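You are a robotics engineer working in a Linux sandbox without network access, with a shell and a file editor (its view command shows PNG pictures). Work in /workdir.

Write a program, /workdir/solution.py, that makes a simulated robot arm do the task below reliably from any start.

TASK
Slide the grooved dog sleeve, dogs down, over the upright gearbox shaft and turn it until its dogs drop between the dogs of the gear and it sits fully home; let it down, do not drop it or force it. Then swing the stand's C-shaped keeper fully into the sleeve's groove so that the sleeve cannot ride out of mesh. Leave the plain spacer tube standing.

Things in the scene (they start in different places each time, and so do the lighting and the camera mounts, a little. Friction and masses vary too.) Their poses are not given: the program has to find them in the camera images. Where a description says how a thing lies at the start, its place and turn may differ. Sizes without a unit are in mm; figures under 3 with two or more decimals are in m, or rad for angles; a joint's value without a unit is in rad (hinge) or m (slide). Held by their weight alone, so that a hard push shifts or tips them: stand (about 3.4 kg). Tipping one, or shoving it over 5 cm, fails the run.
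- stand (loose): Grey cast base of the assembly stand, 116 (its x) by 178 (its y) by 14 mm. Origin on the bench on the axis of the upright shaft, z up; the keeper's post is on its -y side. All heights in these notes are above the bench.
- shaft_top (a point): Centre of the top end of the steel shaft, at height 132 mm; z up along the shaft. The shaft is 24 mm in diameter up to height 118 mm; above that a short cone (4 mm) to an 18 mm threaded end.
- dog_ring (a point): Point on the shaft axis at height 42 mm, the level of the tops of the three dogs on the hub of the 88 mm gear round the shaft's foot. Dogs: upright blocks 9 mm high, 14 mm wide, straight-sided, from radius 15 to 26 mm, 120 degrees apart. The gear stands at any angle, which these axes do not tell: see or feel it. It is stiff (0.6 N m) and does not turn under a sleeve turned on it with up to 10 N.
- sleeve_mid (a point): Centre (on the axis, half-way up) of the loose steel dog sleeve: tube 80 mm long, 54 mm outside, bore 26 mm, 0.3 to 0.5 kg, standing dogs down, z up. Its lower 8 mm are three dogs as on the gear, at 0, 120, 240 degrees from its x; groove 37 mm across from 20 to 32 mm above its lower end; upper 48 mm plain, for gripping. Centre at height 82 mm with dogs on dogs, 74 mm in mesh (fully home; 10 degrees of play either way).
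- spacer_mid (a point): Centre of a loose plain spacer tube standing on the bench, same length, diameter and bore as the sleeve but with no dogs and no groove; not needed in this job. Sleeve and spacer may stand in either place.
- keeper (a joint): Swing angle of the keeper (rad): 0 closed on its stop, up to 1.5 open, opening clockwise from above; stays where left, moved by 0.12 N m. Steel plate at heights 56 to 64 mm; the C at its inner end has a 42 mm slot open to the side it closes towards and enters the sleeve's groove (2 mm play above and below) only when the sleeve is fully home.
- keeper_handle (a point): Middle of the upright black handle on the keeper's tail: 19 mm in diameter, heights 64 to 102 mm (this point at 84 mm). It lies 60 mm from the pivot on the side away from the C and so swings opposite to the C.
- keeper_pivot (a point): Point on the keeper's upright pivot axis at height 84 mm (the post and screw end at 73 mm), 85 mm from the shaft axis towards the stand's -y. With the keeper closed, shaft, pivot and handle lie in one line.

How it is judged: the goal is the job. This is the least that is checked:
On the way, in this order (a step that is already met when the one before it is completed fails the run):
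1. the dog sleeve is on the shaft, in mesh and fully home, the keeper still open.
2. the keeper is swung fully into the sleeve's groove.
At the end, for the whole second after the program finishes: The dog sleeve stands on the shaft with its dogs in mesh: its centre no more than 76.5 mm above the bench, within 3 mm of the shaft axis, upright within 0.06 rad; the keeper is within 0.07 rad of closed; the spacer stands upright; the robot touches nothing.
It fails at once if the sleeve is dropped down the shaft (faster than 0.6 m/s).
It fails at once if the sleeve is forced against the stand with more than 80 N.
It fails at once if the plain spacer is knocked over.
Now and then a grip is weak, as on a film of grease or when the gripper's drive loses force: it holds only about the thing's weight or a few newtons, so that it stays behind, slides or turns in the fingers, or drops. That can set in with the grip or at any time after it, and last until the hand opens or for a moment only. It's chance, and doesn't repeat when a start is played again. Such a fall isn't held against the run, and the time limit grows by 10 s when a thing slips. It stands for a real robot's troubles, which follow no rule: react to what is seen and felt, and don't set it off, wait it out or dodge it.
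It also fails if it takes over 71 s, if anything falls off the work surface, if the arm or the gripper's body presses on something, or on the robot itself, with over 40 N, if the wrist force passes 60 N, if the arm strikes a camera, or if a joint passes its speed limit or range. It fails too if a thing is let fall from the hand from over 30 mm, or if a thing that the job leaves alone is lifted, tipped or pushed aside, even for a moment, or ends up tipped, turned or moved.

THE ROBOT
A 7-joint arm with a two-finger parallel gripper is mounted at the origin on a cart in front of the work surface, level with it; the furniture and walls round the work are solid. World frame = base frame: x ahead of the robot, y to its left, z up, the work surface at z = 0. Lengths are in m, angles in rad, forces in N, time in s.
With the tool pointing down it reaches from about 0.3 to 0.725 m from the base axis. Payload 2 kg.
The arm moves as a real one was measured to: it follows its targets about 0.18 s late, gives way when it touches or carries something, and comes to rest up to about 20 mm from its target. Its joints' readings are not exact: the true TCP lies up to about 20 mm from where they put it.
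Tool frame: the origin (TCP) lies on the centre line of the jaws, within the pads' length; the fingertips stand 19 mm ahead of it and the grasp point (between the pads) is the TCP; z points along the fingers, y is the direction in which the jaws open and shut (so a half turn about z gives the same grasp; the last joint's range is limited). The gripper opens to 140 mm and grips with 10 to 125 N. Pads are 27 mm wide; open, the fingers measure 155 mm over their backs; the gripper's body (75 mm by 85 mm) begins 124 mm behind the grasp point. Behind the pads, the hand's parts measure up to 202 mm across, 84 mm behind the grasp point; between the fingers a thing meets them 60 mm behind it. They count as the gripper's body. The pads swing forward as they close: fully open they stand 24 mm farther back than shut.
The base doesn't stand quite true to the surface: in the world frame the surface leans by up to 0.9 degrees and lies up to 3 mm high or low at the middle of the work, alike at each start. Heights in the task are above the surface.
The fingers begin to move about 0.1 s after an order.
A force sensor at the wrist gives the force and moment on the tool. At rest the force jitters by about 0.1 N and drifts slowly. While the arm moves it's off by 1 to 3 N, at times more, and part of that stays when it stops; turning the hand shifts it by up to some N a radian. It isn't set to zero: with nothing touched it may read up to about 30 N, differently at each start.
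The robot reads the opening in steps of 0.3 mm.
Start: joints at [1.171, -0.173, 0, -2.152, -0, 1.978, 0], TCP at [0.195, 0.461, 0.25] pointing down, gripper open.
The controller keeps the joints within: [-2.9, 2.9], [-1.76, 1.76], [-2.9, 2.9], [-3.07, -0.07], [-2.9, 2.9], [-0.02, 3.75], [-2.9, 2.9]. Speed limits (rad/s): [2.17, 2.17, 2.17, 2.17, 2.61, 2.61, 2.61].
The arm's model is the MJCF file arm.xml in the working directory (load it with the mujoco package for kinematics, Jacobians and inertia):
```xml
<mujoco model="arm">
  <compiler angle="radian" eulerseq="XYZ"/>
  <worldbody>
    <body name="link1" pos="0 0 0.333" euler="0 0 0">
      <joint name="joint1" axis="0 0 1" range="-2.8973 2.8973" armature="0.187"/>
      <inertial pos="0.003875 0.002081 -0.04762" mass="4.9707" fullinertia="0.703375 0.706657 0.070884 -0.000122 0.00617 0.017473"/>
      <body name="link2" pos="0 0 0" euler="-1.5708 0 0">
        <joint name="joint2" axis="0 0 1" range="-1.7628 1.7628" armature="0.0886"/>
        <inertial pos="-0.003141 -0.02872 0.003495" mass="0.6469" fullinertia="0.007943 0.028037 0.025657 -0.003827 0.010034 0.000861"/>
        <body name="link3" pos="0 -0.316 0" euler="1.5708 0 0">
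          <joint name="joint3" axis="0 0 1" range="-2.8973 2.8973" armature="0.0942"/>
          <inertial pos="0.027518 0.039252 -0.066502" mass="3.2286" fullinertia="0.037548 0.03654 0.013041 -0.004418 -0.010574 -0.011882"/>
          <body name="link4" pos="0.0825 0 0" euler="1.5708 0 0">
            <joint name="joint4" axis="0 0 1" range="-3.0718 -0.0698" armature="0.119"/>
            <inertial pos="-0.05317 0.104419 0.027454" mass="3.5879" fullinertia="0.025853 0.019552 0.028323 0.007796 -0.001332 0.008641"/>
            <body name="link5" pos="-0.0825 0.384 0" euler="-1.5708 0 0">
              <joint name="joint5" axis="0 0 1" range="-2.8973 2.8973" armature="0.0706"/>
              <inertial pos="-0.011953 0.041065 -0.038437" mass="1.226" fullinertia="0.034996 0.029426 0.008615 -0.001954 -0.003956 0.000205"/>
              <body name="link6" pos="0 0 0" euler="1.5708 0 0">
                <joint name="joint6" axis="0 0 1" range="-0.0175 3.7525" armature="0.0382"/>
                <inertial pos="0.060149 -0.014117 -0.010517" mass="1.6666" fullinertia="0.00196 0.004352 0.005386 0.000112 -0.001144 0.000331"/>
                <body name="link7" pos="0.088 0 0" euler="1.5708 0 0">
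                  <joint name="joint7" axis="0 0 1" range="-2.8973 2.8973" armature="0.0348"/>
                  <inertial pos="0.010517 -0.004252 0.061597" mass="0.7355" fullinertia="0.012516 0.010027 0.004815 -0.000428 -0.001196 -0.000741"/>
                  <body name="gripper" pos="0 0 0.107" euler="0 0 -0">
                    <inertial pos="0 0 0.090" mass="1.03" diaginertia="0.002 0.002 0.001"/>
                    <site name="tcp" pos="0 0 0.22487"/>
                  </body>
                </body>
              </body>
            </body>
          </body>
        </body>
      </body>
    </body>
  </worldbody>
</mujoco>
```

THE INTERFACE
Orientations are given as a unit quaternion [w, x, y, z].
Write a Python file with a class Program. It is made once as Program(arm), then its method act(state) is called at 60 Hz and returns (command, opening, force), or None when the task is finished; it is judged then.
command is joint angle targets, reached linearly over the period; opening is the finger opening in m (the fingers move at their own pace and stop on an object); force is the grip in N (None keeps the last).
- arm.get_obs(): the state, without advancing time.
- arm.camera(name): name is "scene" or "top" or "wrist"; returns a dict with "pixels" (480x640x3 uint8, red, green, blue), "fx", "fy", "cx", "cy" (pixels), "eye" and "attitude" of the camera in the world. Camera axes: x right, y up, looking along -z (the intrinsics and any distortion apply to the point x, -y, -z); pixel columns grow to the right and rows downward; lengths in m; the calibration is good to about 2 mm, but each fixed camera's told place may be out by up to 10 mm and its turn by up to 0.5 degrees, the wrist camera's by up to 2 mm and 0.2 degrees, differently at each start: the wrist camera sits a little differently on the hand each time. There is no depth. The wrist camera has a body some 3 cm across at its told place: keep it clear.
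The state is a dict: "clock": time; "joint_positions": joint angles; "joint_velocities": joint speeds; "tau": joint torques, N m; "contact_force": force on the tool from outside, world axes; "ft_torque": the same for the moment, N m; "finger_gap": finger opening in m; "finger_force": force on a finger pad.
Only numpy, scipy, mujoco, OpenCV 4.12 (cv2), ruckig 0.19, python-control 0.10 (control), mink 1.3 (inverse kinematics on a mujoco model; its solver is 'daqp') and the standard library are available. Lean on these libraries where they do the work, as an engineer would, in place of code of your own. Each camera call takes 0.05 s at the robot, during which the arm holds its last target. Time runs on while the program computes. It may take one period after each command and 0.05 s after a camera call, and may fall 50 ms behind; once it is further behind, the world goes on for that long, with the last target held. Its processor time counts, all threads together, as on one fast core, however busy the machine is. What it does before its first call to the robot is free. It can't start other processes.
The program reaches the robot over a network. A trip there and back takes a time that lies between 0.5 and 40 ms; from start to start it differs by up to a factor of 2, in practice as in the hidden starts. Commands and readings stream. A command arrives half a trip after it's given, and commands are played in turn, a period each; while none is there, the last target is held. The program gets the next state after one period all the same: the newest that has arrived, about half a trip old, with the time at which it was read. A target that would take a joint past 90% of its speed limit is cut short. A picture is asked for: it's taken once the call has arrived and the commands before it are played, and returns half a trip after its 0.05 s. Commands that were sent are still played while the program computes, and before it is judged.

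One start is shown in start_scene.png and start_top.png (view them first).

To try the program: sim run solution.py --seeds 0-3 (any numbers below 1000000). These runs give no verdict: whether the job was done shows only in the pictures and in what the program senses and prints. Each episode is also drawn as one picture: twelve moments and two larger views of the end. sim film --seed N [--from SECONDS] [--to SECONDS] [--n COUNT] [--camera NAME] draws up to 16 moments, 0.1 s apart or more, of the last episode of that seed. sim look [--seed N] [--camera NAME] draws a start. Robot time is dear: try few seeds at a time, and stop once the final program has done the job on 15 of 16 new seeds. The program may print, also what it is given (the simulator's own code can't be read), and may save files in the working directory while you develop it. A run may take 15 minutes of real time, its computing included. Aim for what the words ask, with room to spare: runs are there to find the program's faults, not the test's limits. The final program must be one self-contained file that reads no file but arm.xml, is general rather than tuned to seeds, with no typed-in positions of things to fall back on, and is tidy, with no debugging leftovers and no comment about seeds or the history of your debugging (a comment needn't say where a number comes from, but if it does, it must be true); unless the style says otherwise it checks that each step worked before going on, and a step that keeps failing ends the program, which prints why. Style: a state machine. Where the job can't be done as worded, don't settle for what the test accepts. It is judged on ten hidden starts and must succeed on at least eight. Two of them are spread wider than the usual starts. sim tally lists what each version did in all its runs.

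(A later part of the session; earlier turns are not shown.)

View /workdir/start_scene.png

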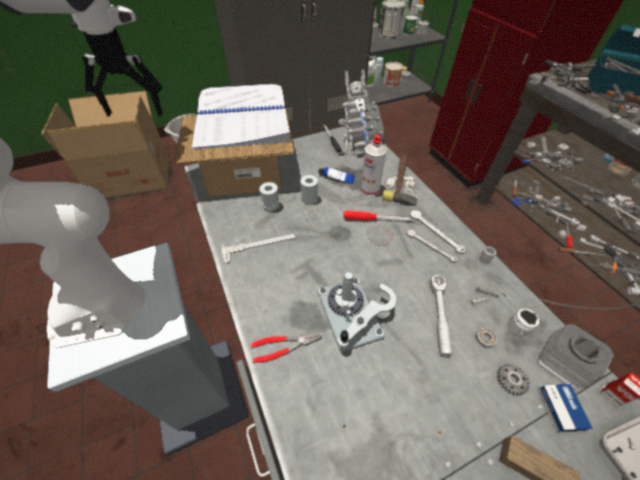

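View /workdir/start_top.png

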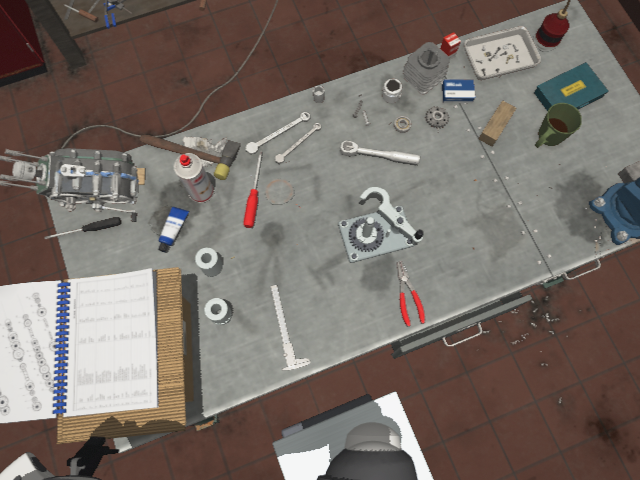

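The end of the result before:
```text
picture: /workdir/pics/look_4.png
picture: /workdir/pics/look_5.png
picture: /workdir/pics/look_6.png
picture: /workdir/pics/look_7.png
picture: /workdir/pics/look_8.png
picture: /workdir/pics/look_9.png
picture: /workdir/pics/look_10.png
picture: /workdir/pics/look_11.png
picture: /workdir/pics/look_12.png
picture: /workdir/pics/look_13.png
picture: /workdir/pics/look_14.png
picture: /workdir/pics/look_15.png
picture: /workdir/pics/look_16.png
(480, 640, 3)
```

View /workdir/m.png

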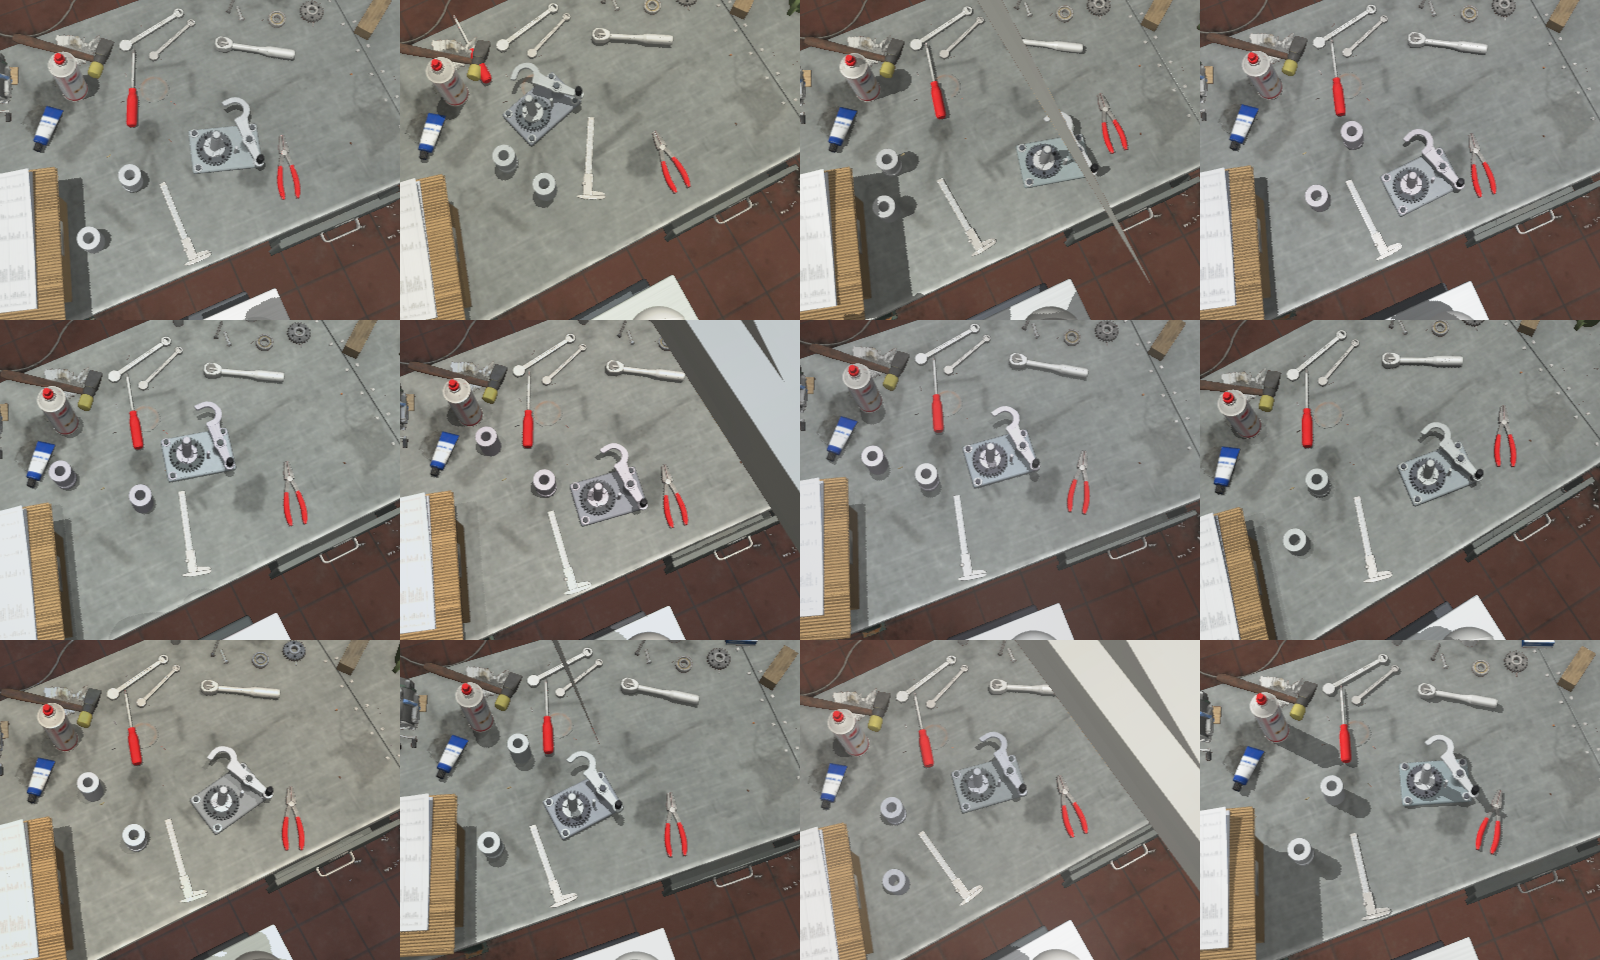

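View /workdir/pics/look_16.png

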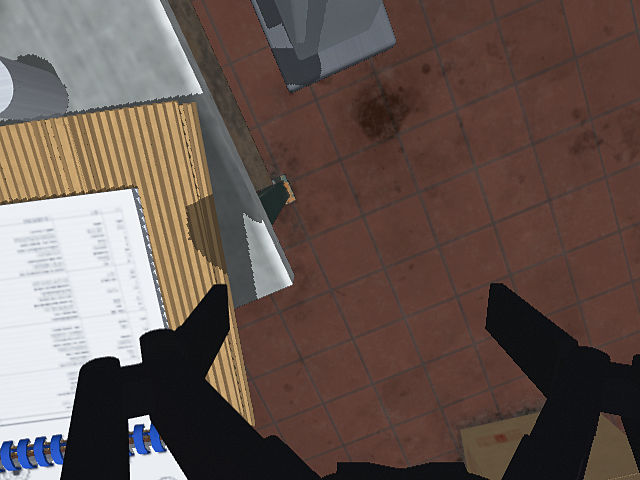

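```bash
cd /workdir; mkdir -p d; cat > p0.py <<'E'
import numpy as np, mujoco, pickle, time
from scipy.spatial.transform import Rotation as Rot
class Program:
    def __init__(s, arm):
        s.arm=arm; s.m=mujoco.MjModel.from_xml_path('arm.xml'); s.d=mujoco.MjData(s.m)
        s.g=s.run(); s.log=[]; s.pics=[]
    def fk(s,q):
        s.d.qpos[:]=q; mujoco.mj_kinematics(s.m,s.d); mujoco.mj_comPos(s.m,s.d)
        return s.d.site_xpos[0].copy(), s.d.site_xmat[0].reshape(3,3).copy()
    def ik(s,p,R,q):
        q=q.copy()
        for i in range(30):
            a,B=s.fk(q); e=np.r_[p-a,Rot.from_matrix(R@B.T).as_rotvec()]
            J=np.zeros((6,7)); mujoco.mj_jacSite(s.m,s.d,J[:3],J[3:],0)
            J[:,2]=0
            q+=np.linalg.pinv(J)@e
            if np.abs(e).max()<1e-6:break
        return q
    def move(s,p,yaw,T,tilt=0):
        R=(Rot.from_euler('z',yaw)*Rot.from_euler('x',np.pi)*Rot.from_euler('y',tilt)).as_matrix()
        p0,R0=s.fk(s.q); rv=Rot.from_matrix(R@R0.T).as_rotvec(); n=int(T*60)
        for i in range(1,n+1):
            u=i/n; u=u**3*(10-15*u+6*u*u)
            s.q=s.ik(p0+(np.array(p)-p0)*u,Rot.from_rotvec(rv*u).as_matrix()@R0,s.q); yield
    def wait(s,T):
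        for i in range(int(T*60)): yield
    def snap(s,n):
        c=s.arm.camera(n); c['name']=n; c['st']=s.arm.get_obs(); s.pics.append(c); return c
    def run(s):
        s.q=np.array(s.st['joint_positions']); s.o=0.14
        p,R=s.fk(s.q); print(p,R,s.st)
        for n in ('scene','top','wrist'):
            c=s.snap(n); print({k:v for k,v in c.items() if k not in('pixels','st')})
        print(R.T@(c['eye']-p), R.T@Rot.from_quat(c['attitude'],scalar_first=True).as_matrix())
        y0=np.arctan2(R[1,0],R[0,0])
        yield from s.move([0.3,0.35,0.30],y0-0.3,1.2)
        for p,y in [([.45,.2,.28],0),([.45,0,.28],0),([.45,-.15,.28],0),([.45,-.15,.28],1.5),([.45,0,.22],-1.0)]:
            yield from s.move(p,y,2); yield from s.wait(1.2); s.snap('wrist'); s.snap('scene'); s.snap('top')
        for o in (0.1,0.075,0.054,0.02,0):
            s.o=o; yield from s.wait(0.8); s.snap('wrist')
        pickle.dump((s.log,s.pics),open(f'd/p0_{int(time.time()*1000)}.pkl','wb'))
    def act(s,st):
        s.st=st
        try: next(s.g)
        except StopIteration: return None
        s.log.append((st,s.q.copy()))
        return s.q,s.o,40
E
sim run p0.py --seeds 0; ls d
```

```text
seed 0: ran (24.12 s)
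  peaks (forces smoothed over 0.04 s; joint_speed as a share of its limit): {'wrist_N': 1.4, 'joint_speed': 0.82}
  printed:
    [0.19448625 0.46027027 0.24839668] [[ 3.89250116e-01  9.21130954e-01 -1.45375722e-03]
     [ 9.21124587e-01 -3.89252831e-01 -3.42464188e-03]
     [-3.72042275e-03 -6.04927495e-06 -9.99993079e-01]] {'clock': 0.0, 'joint_positions': array([ 1.17098874e+00, -1.69752050e-01,  7.02130066e-06, -2.15158761e+00,
            7.87560784e-08,  1.97811513e+00,  2.08442662e-05]), 'joint_velocities': array([-4.90700555e-04,  7.65777810e-05, -3.00593559e-04,  2.51421550e-04,
            1.37253721e-04,  1.26595172e-03,  1.96303371e-04]), 'tau': array([  0.27910995, -26.34309524,   0.23324563,  24.13738724,
             0.65577556,   2.60259057,   0.08874434]), 'contact_force': array([  3.23499424,   6.17950714, -10.34824038]), 'ft_torque': array([ 0.15157193, -0.19702639, -0.07173757]), 'finger_force': 0.0, 'finger_gap': 0.13999999999999999}
    {'fx': 333.55683195706854, 'fy': 333.55683195706854, 'cx': 321.53942490177474, 'cy': 241.4628636863501, 'eye': array([ 0.27888839, -0.60868718,  0.74143813]), 'attitude': array([ 0.91630156,  0.33753638, -0.06894009, -0.20422512]), 'name': 'scene'}
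    {'fx': 550.2511603326136, 'fy': 550.2511603326136, 'cx': 316.12203939445476, 'cy': 247.58860106938204, 'eye': array([0.1648895 , 0.06954725, 1.35566381]), 'attitude': array([-0.544885  , -0.08413249,  0.12728951,  0.82451164]), 'name': 'top'}
    {'fx': 395.39697701248264, 'fy': 395.39697701248264, 'cx': 324.4792837646281, 'cy': 246.650074717384, 'eye': array([0.17841907, 0.37629801, 0.45216271]), 'attitude': array([ 0.19690992, -0.02457916, -0.12082893,  0.97263699]), 'name': 'wrist'}
    [-0.08436116  0.01788523 -0.20345369] [[-2.91490927e-04 -9.68675246e-01 -2.48330793e-01]
     [-9.99999930e-01  3.40845295e-04 -1.55749891e-04]
     [ 2.35513447e-04  2.48330730e-01 -9.68675277e-01]]
seed 0 drawn, picture: /workdir/pics/film_1_0.png
1 run
p0_1799220245140.pkl
```

```bash
cd /workdir; cat > a0.py <<'E'
import pickle,glob,cv2,numpy as np,mujoco
from scipy.spatial.transform import Rotation as Rot
np.set_printoptions(precision=4,suppress=True,linewidth=200)
log,pics=pickle.load(open(glob.glob('d/p0*')[0],'rb'))
m=mujoco.MjModel.from_xml_path('arm.xml'); d=mujoco.MjData(m)
def fk(q):
    d.qpos[:]=q; mujoco.mj_kinematics(m,d); return d.site_xpos[0].copy(), d.site_xmat[0].reshape(3,3).copy()
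W=[c for c in pics if c['name']=='wrist']
for c in W:
    p,R=fk(c['st']['joint_positions']); print(c['st']['clock'],p,R.T@(c['eye']-p),Rot.from_matrix(R.T@Rot.from_quat(c['attitude'],scalar_first=True).as_matrix()).as_rotvec(),c['st']['finger_gap'],c['st']['contact_force'],c['st']['ft_torque'])
im=[c['pixels'][:,:,::-1] for c in W[1:]]
cv2.imwrite('m.png',np.vstack([np.hstack(im[i:i+3]) for i in (0,3,6)]))
import matplotlib; matplotlib.use('Agg'); import matplotlib.pyplot as plt
t=np.array([s['clock'] for s,q in log]);Q=np.array([s['joint_positions'] for s,q in log]);C=np.array([q for s,q in log])
P=np.array([fk(q)[0] for q in Q]);PC=np.array([fk(q)[0] for q in C])
f,a=plt.subplots(4,1,figsize=(16,14));a[0].plot(t,Q-C);a[0].set_ylim(-.03,.03);a[0].legend(range(1,8));a[1].plot(t,P-PC);a[1].set_ylim(-.02,.02);a[2].plot(t,[s['contact_force'] for s,q in log]);a[3].plot(t,[s['finger_gap'] for s,q in log])
[x.grid() for x in a];plt.tight_layout();plt.savefig('g.png')
E
python3 a0.py
```

View /workdir/m.png

View /workdir/g.png

```text
0.2 [0.1945 0.4603 0.2484] [-0.0844  0.0179 -0.2035] [ 2.0874 -2.0881 -0.2631] 0.13999999999999999 [  3.0102   6.1256 -10.5688] [ 0.153  -0.2008 -0.0711]
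4.675 [0.4428 0.1973 0.2757] [-0.0844  0.0179 -0.2034] [ 2.0874 -2.0881 -0.2631] 0.13999999999999999 [  4.1614   5.3951 -10.7487] [ 0.0976 -0.0981 -0.0286]
8.0833 [0.4534 0.0023 0.2759] [-0.0844  0.0179 -0.2035] [ 2.0874 -2.0881 -0.2631] 0.13999999999999999 [  4.5336   5.3137 -10.5091] [ 0.0618 -0.0906 -0.0414]
11.4917 [ 0.4438 -0.1449  0.2759] [-0.0844  0.0179 -0.2035] [ 2.0875 -2.0881 -0.2631] 0.13999999999999999 [  4.3078   5.14   -10.2016] [ 0.029  -0.0685 -0.0309]
14.9083 [ 0.4438 -0.1449  0.2759] [-0.0844  0.0179 -0.2035] [ 2.0875 -2.0881 -0.2631] 0.13999999999999999 [  2.5777   6.5339 -10.296 ] [ 0.0759 -0.2309 -0.0837]
18.3167 [ 0.4486 -0.0017  0.2162] [-0.0844  0.0179 -0.2035] [ 2.0874 -2.0881 -0.2631] 0.13999999999999999 [  4.0112   3.3803 -10.4949] [ 0.1531 -0.0499  0.0087]
19.3333 [ 0.4486 -0.0017  0.2162] [-0.0844  0.0179 -0.2035] [ 2.0874 -2.0881 -0.2631] 0.1001 [  3.7423   3.6642 -10.8356] [ 0.1591 -0.0445  0.0188]
20.2 [ 0.4486 -0.0017  0.2162] [-0.0844  0.0179 -0.2035] [ 2.0874 -2.0881 -0.2631] 0.0749 [  4.1132   3.497  -10.4017] [ 0.1557 -0.0469  0.0091]
21.0667 [ 0.4486 -0.0017  0.2162] [-0.0844  0.0179 -0.2035] [ 2.0875 -2.0881 -0.2631] 0.053899999999999997 [  4.0053   3.7146 -10.5397] [ 0.1556 -0.0488  0.0103]
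21.9417 [ 0.4486 -0.0017  0.2162] [-0.0844  0.0179 -0.2034] [ 2.0874 -2.0881 -0.2631] 0.01995 [  3.9805   3.8002 -10.4949] [ 0.158  -0.0562  0.0202]
22.8083 [ 0.4486 -0.0017  0.2162] [-0.0844  0.0179 -0.2035] [ 2.0874 -2.0881 -0.2631] 0.0 [  3.8051   3.6656 -10.4183] [ 0.1576 -0.0632  0.0259]
```

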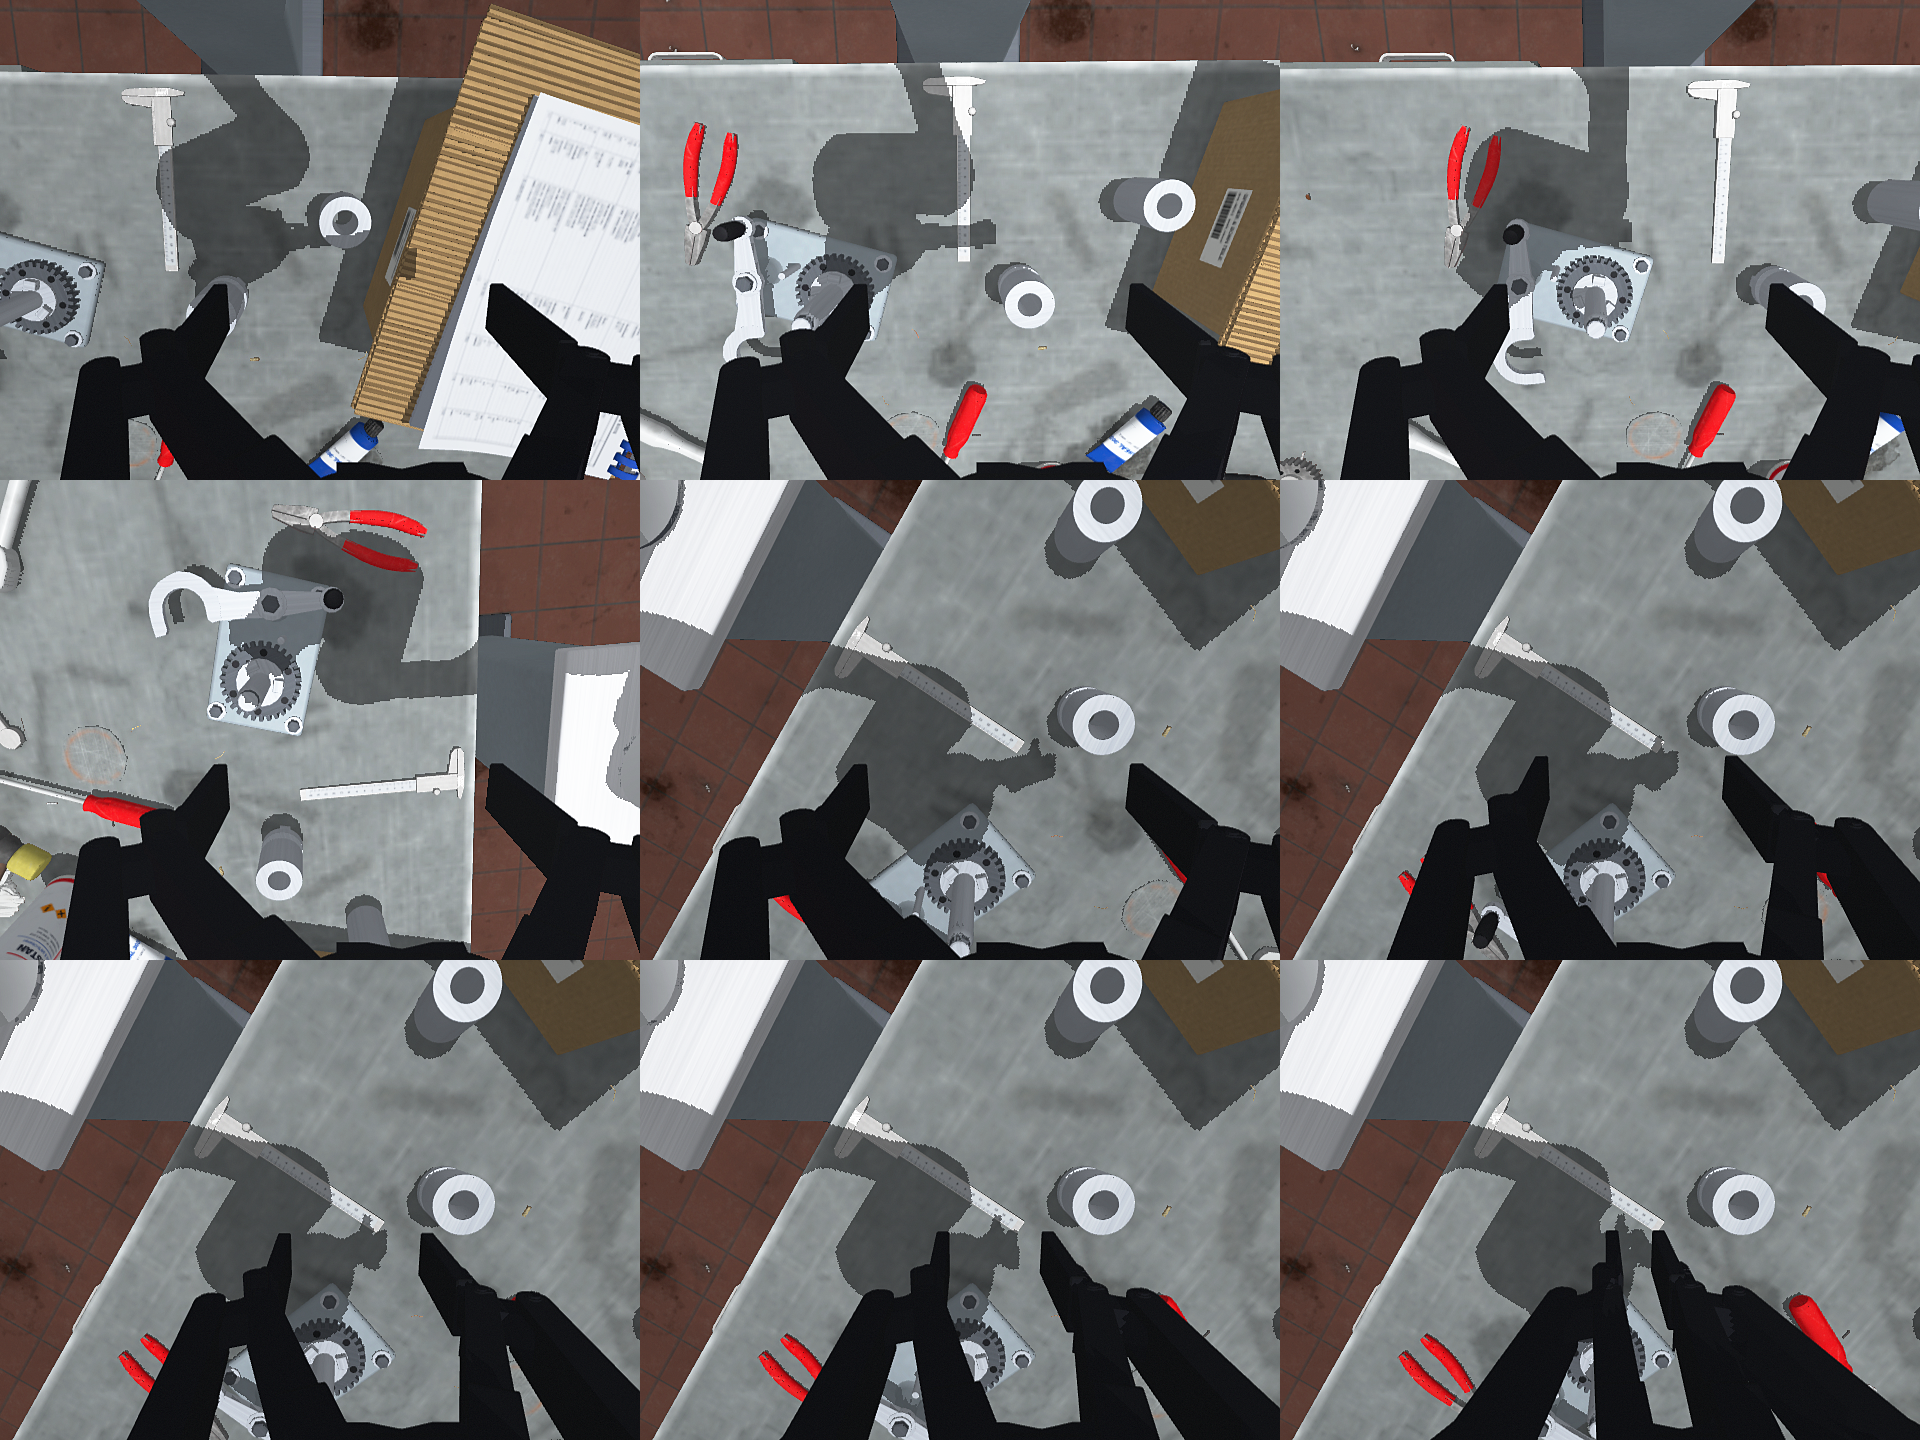

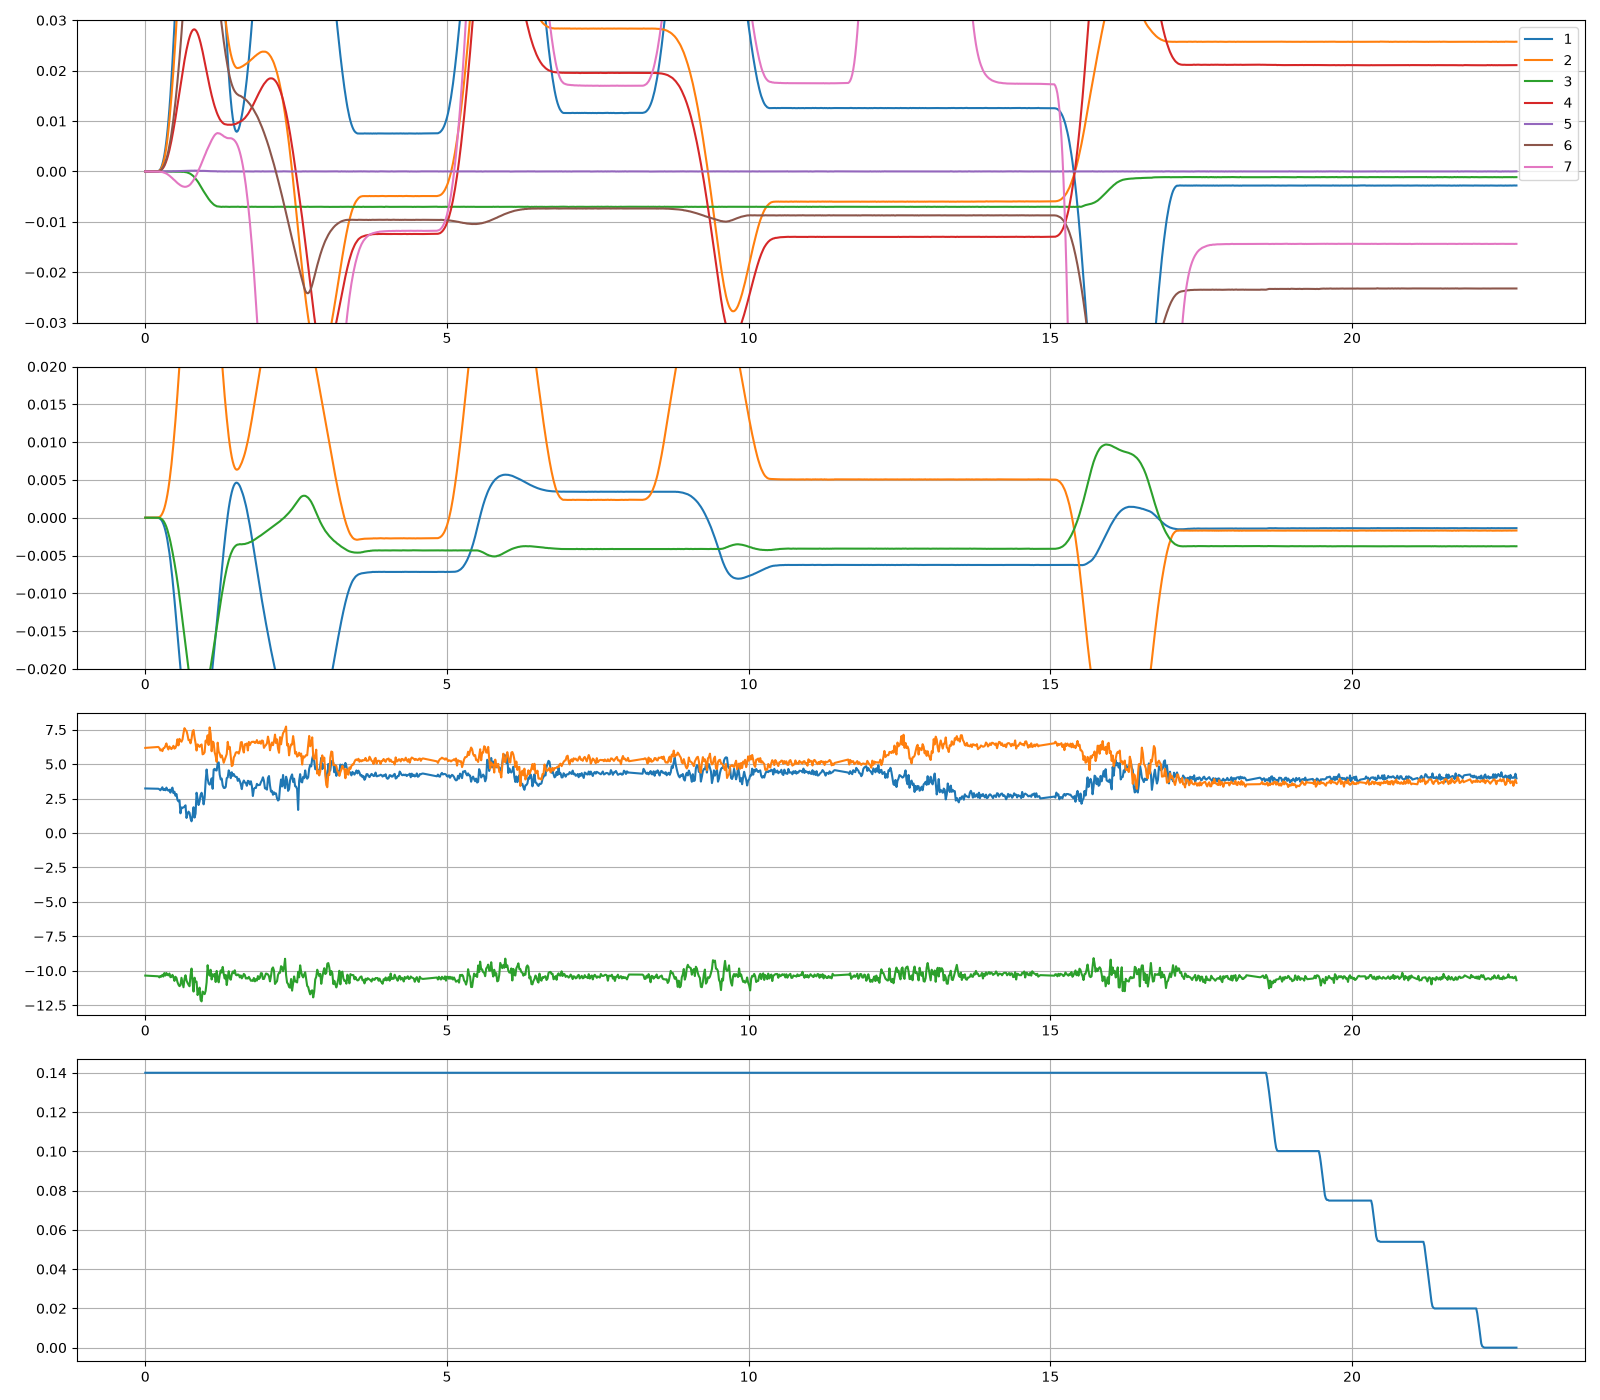

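```bash
cd /workdir; cat > a1.py <<'E'
exec(open('a0.py').read().split("W=[")[0])
import matplotlib; matplotlib.use('Agg'); import matplotlib.pyplot as plt
t=np.array([s['clock'] for s,q in log]);Q=np.array([s['joint_positions'] for s,q in log]);C=np.array([q for s,q in log]);V=np.array([s['joint_velocities'] for s,q in log]);T=np.array([s['tau'] for s,q in log])
print(np.unique(np.round(np.diff(t),4),return_counts=True))
G=[];Js=[]
from scipy.signal import savgol_filter
A=savgol_filter(V,7,2,deriv=1,delta=1/60,axis=0);I=[]
for q,v,a in zip(Q,V,A):
    d.qpos[:]=q;d.qvel[:]=0;mujoco.mj_forward(m,d);G.append(d.qfrc_bias.copy())
    J=np.zeros((6,7)); mujoco.mj_jacBody(m,d,J[:3],J[3:],m.body('gripper').id);Js.append(J)
    M=np.zeros((7,7));
    r=np.zeros(7);mujoco.mj_mulM(m,d,r,a);I.append(r)
G=np.array(G);Js=np.array(Js);I=np.array(I)
f,a=plt.subplots(7,2,figsize=(18,16))
for j in range(7):
    a[j,0].plot(t,(T-G)[:,j]);a[j,0].plot(t,I[:,j]);a[j,0].plot(t,V[:,j]);a[j,0].grid()
    a[j,1].plot(V[:,j],(np.roll(C,2,0)-Q)[:,j],'.-');a[j,1].grid()
plt.tight_layout();plt.savefig('g.png')
W=[c for c in pics if c['name']=='wrist']
cv2.imwrite('m.png',np.hstack([cv2.resize(W[4]['pixels'][60:280,130:370,::-1],None,fx=4,fy=4,interpolation=cv2.INTER_CUBIC),cv2.resize(W[3]['pixels'][190:410,160:400,::-1],None,fx=4,fy=4,interpolation=cv2.INTER_CUBIC)]))
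E
python3 a1.py
```

View /workdir/m.png

View /workdir/g.png

```text
(array([0.0166, 0.0167, 0.0833, 0.0834, 0.0916, 0.0917, 0.2167, 0.225 , 0.2333, 0.2334]), array([421, 840,   1,   1,   1,   1,   1,   3,   1,   1]))
```

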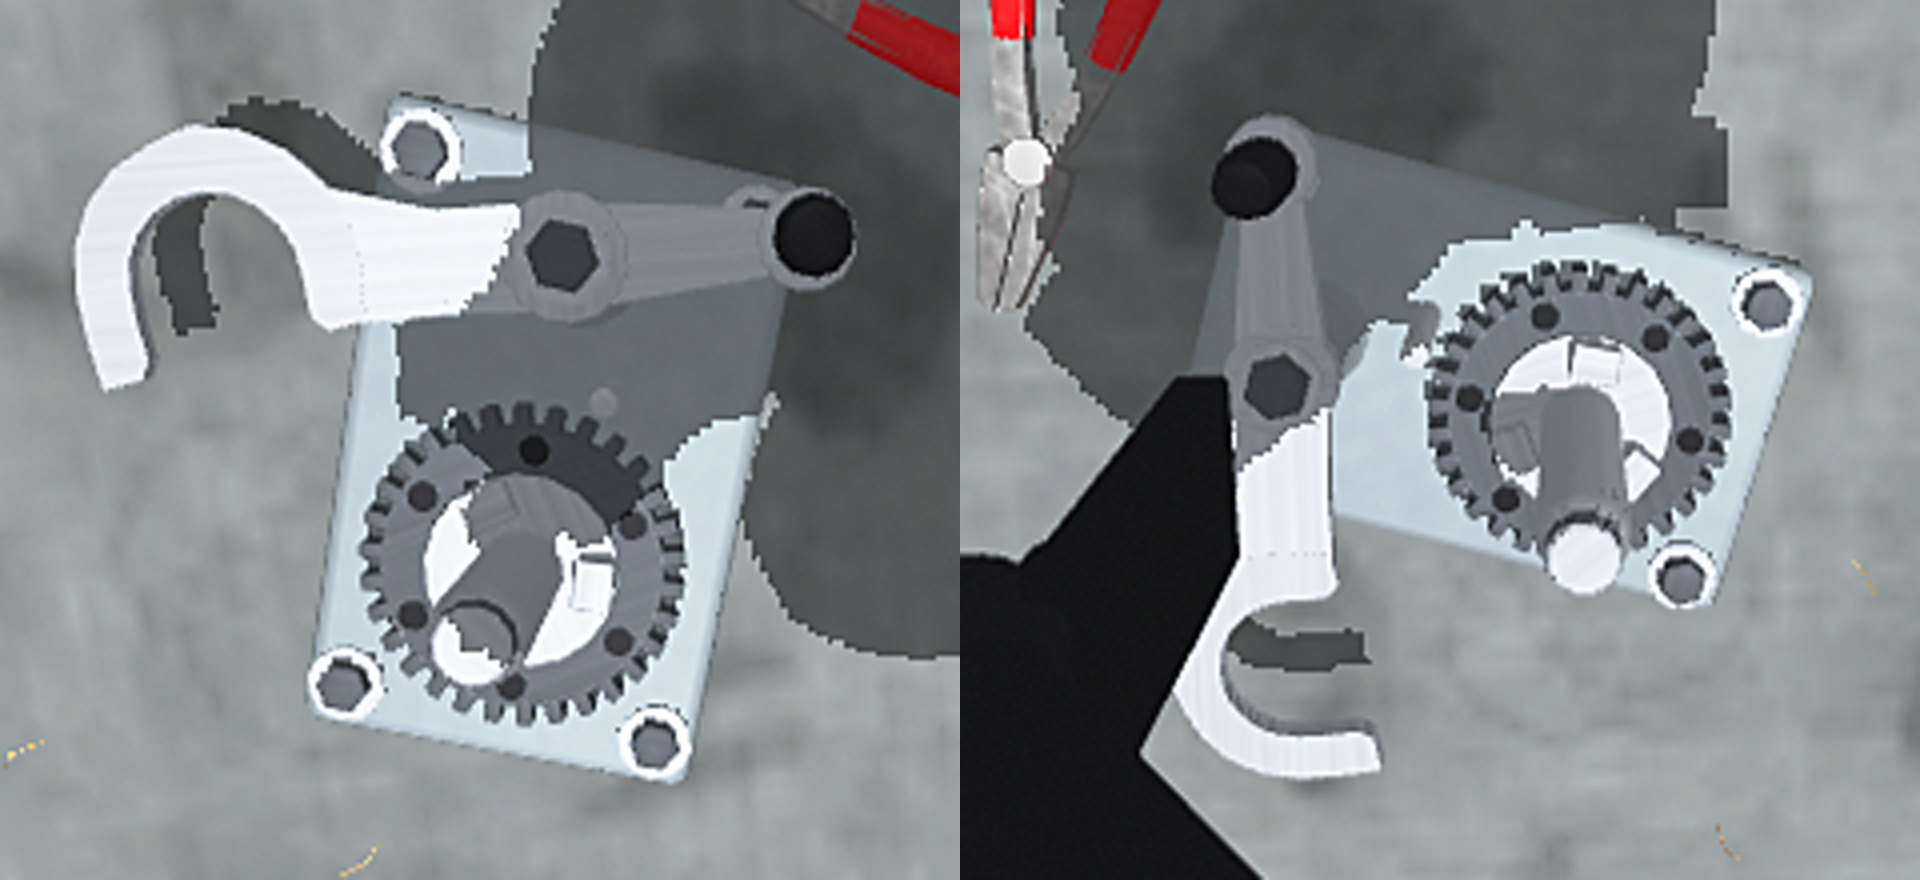

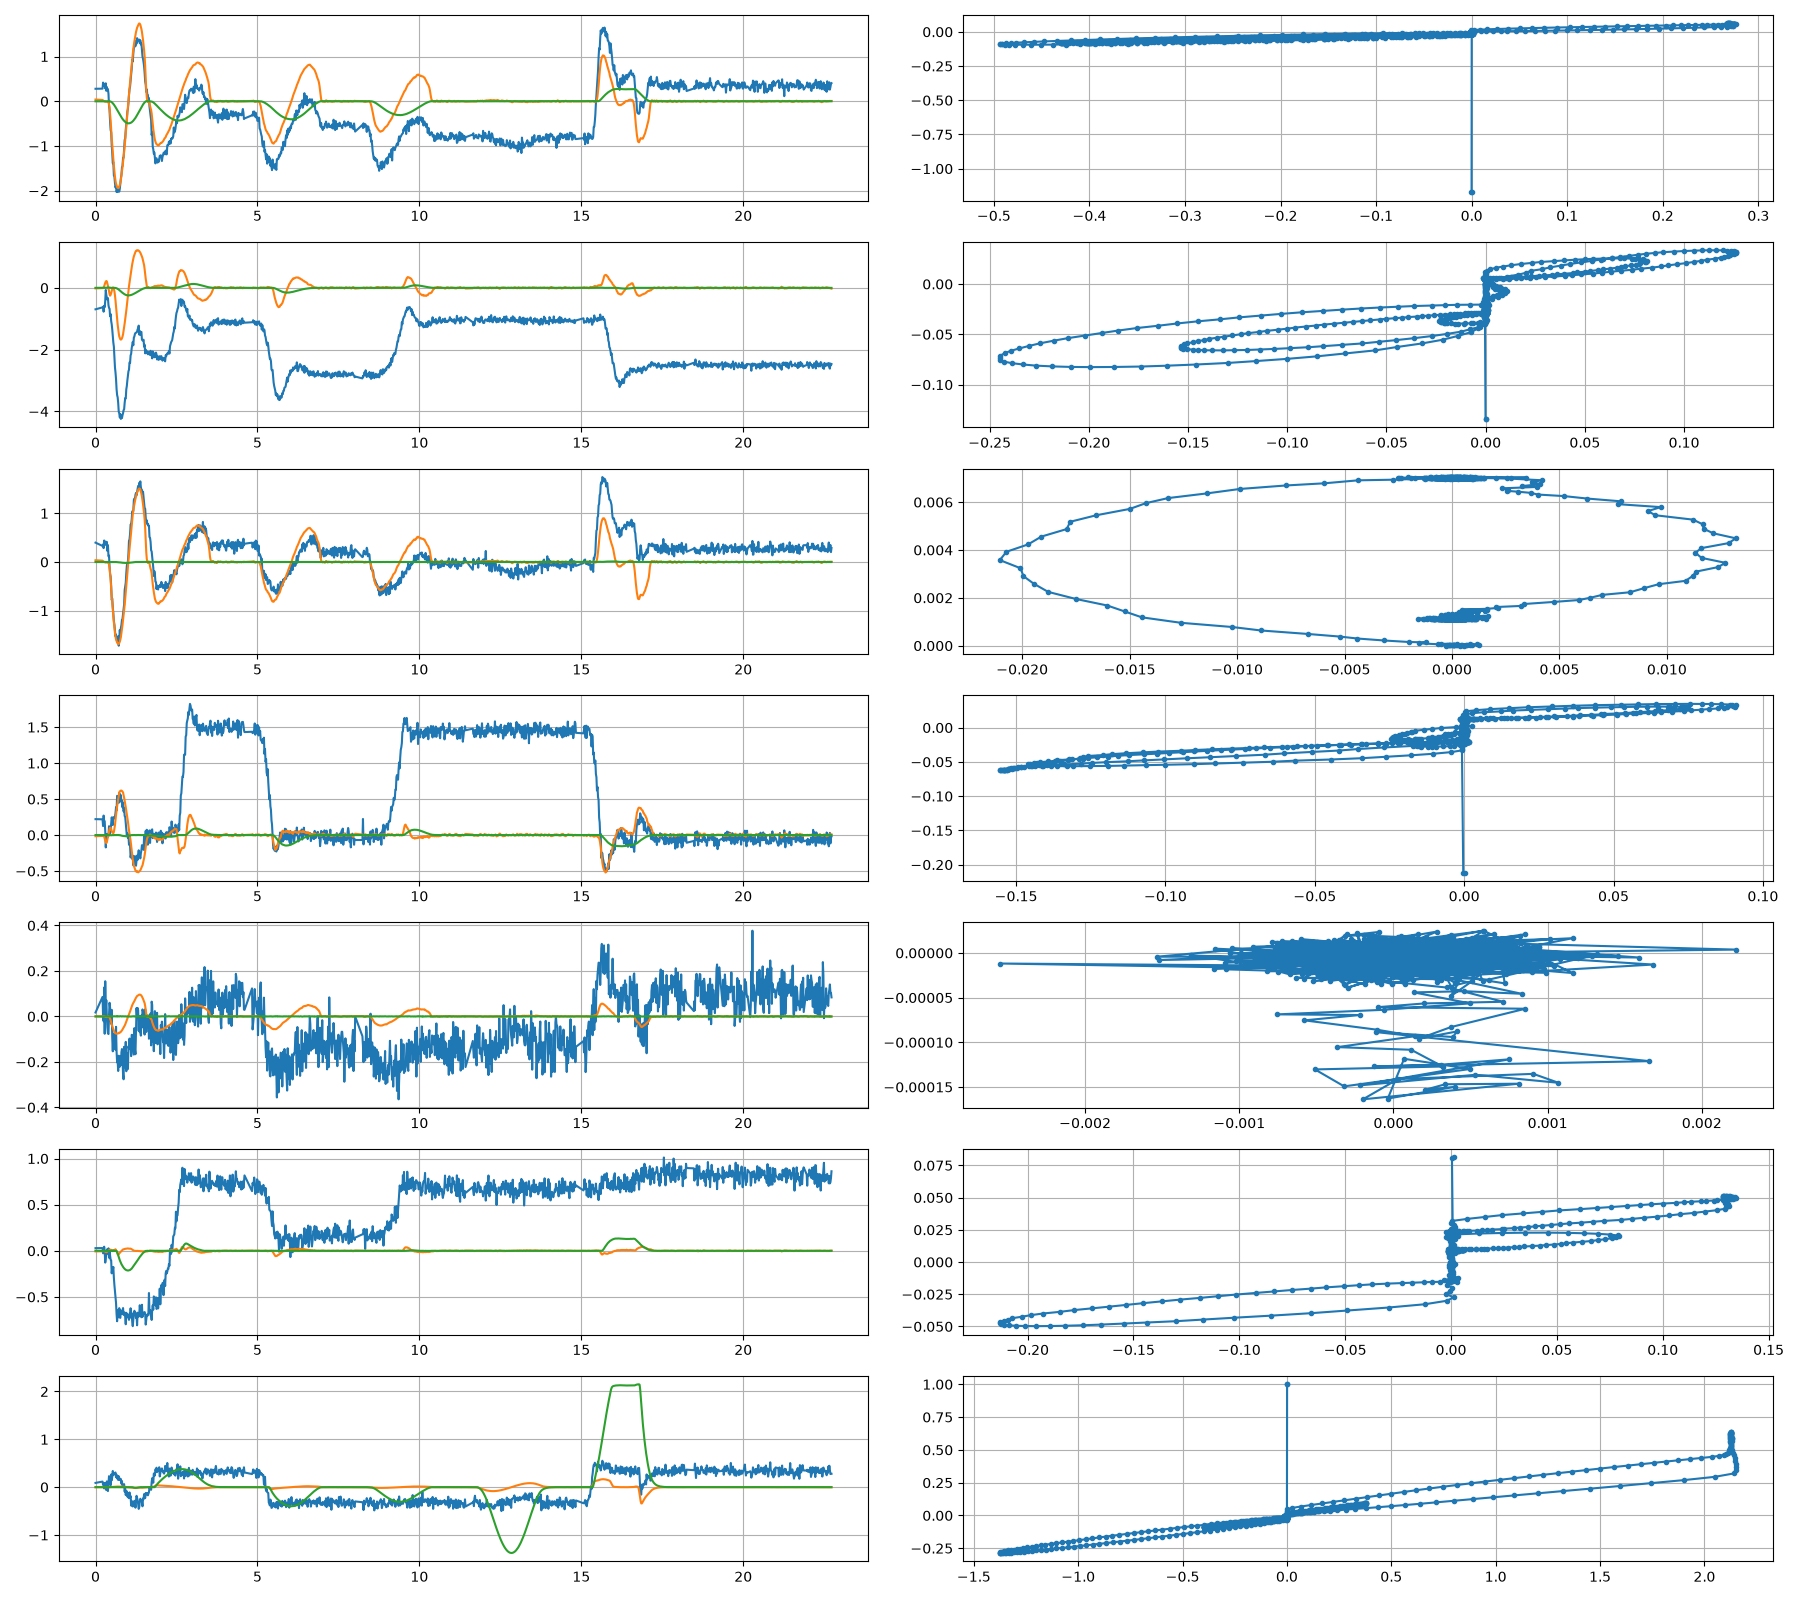

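```bash
cd /workdir; cat > a2.py <<'E'
exec(open('a1.py').read().split("f,a=plt")[0])
from scipy.optimize import least_squares
ok=(t>0.3)&(np.abs(V[:,6])<2)&~((t>15.7)&(t<17.2))
def model(x):
    dl=x[0]; Cd=np.array([np.interp(t-dl,t,C[:,j]) for j in range(7)]).T
    e=Cd-Q
    Kx=np.r_[[x[1]]*3,[x[2]]*3];Dx=np.r_[[x[3]]*3,[x[4]]*3]
    w=Kx*np.einsum('nij,nj->ni',Js,e)-Dx*np.einsum('nij,nj->ni',Js,V)
    return np.einsum('nij,ni->nj',Js,w)+x[5:12]*e-x[12:19]*V+x[19:26]
x0=np.r_[.05,750,15,37,2,40,30,50,25,35,25,10,4,6,5,5,3,2,1,np.zeros(7)]
r=least_squares(lambda x:(model(x)-(T-G))[ok].ravel(),x0,loss='soft_l1',f_scale=.1)
print(r.x[:5],r.x[5:12],r.x[12:19],r.x[19:],r.fun.reshape(-1,7).std(0))
f,a=plt.subplots(7,1,figsize=(18,16));M=model(r.x)
for j in range(7):
    a[j].plot(t[ok],(T-G)[ok,j]);a[j].plot(t[ok],M[ok,j]);a[j].plot(t[ok],(M-I)[ok,j]);a[j].grid()
plt.tight_layout();plt.savefig('g.png')
E
python3 a2.py
```

View /workdir/g.png

```text
(array([0.0166, 0.0167, 0.0833, 0.0834, 0.0916, 0.0917, 0.2167, 0.225 , 0.2333, 0.2334]), array([421, 840,   1,   1,   1,   1,   1,   3,   1,   1]))
[  0.1124 402.7803  11.9416  36.1497   1.5769] [ 38.97    28.7892  53.5013  26.2294 183.2831  26.9573  12.6641] [ 4.6291  6.4307 14.3753  5.5881 -1.6884  2.2161  1.3178] [ 0.0623 -0.4895  0.0022 -0.1189  0.0076 -0.0652  0.0325] [0.099  0.1016 0.1147 0.0601 0.0619 0.0591 0.062 ]
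```

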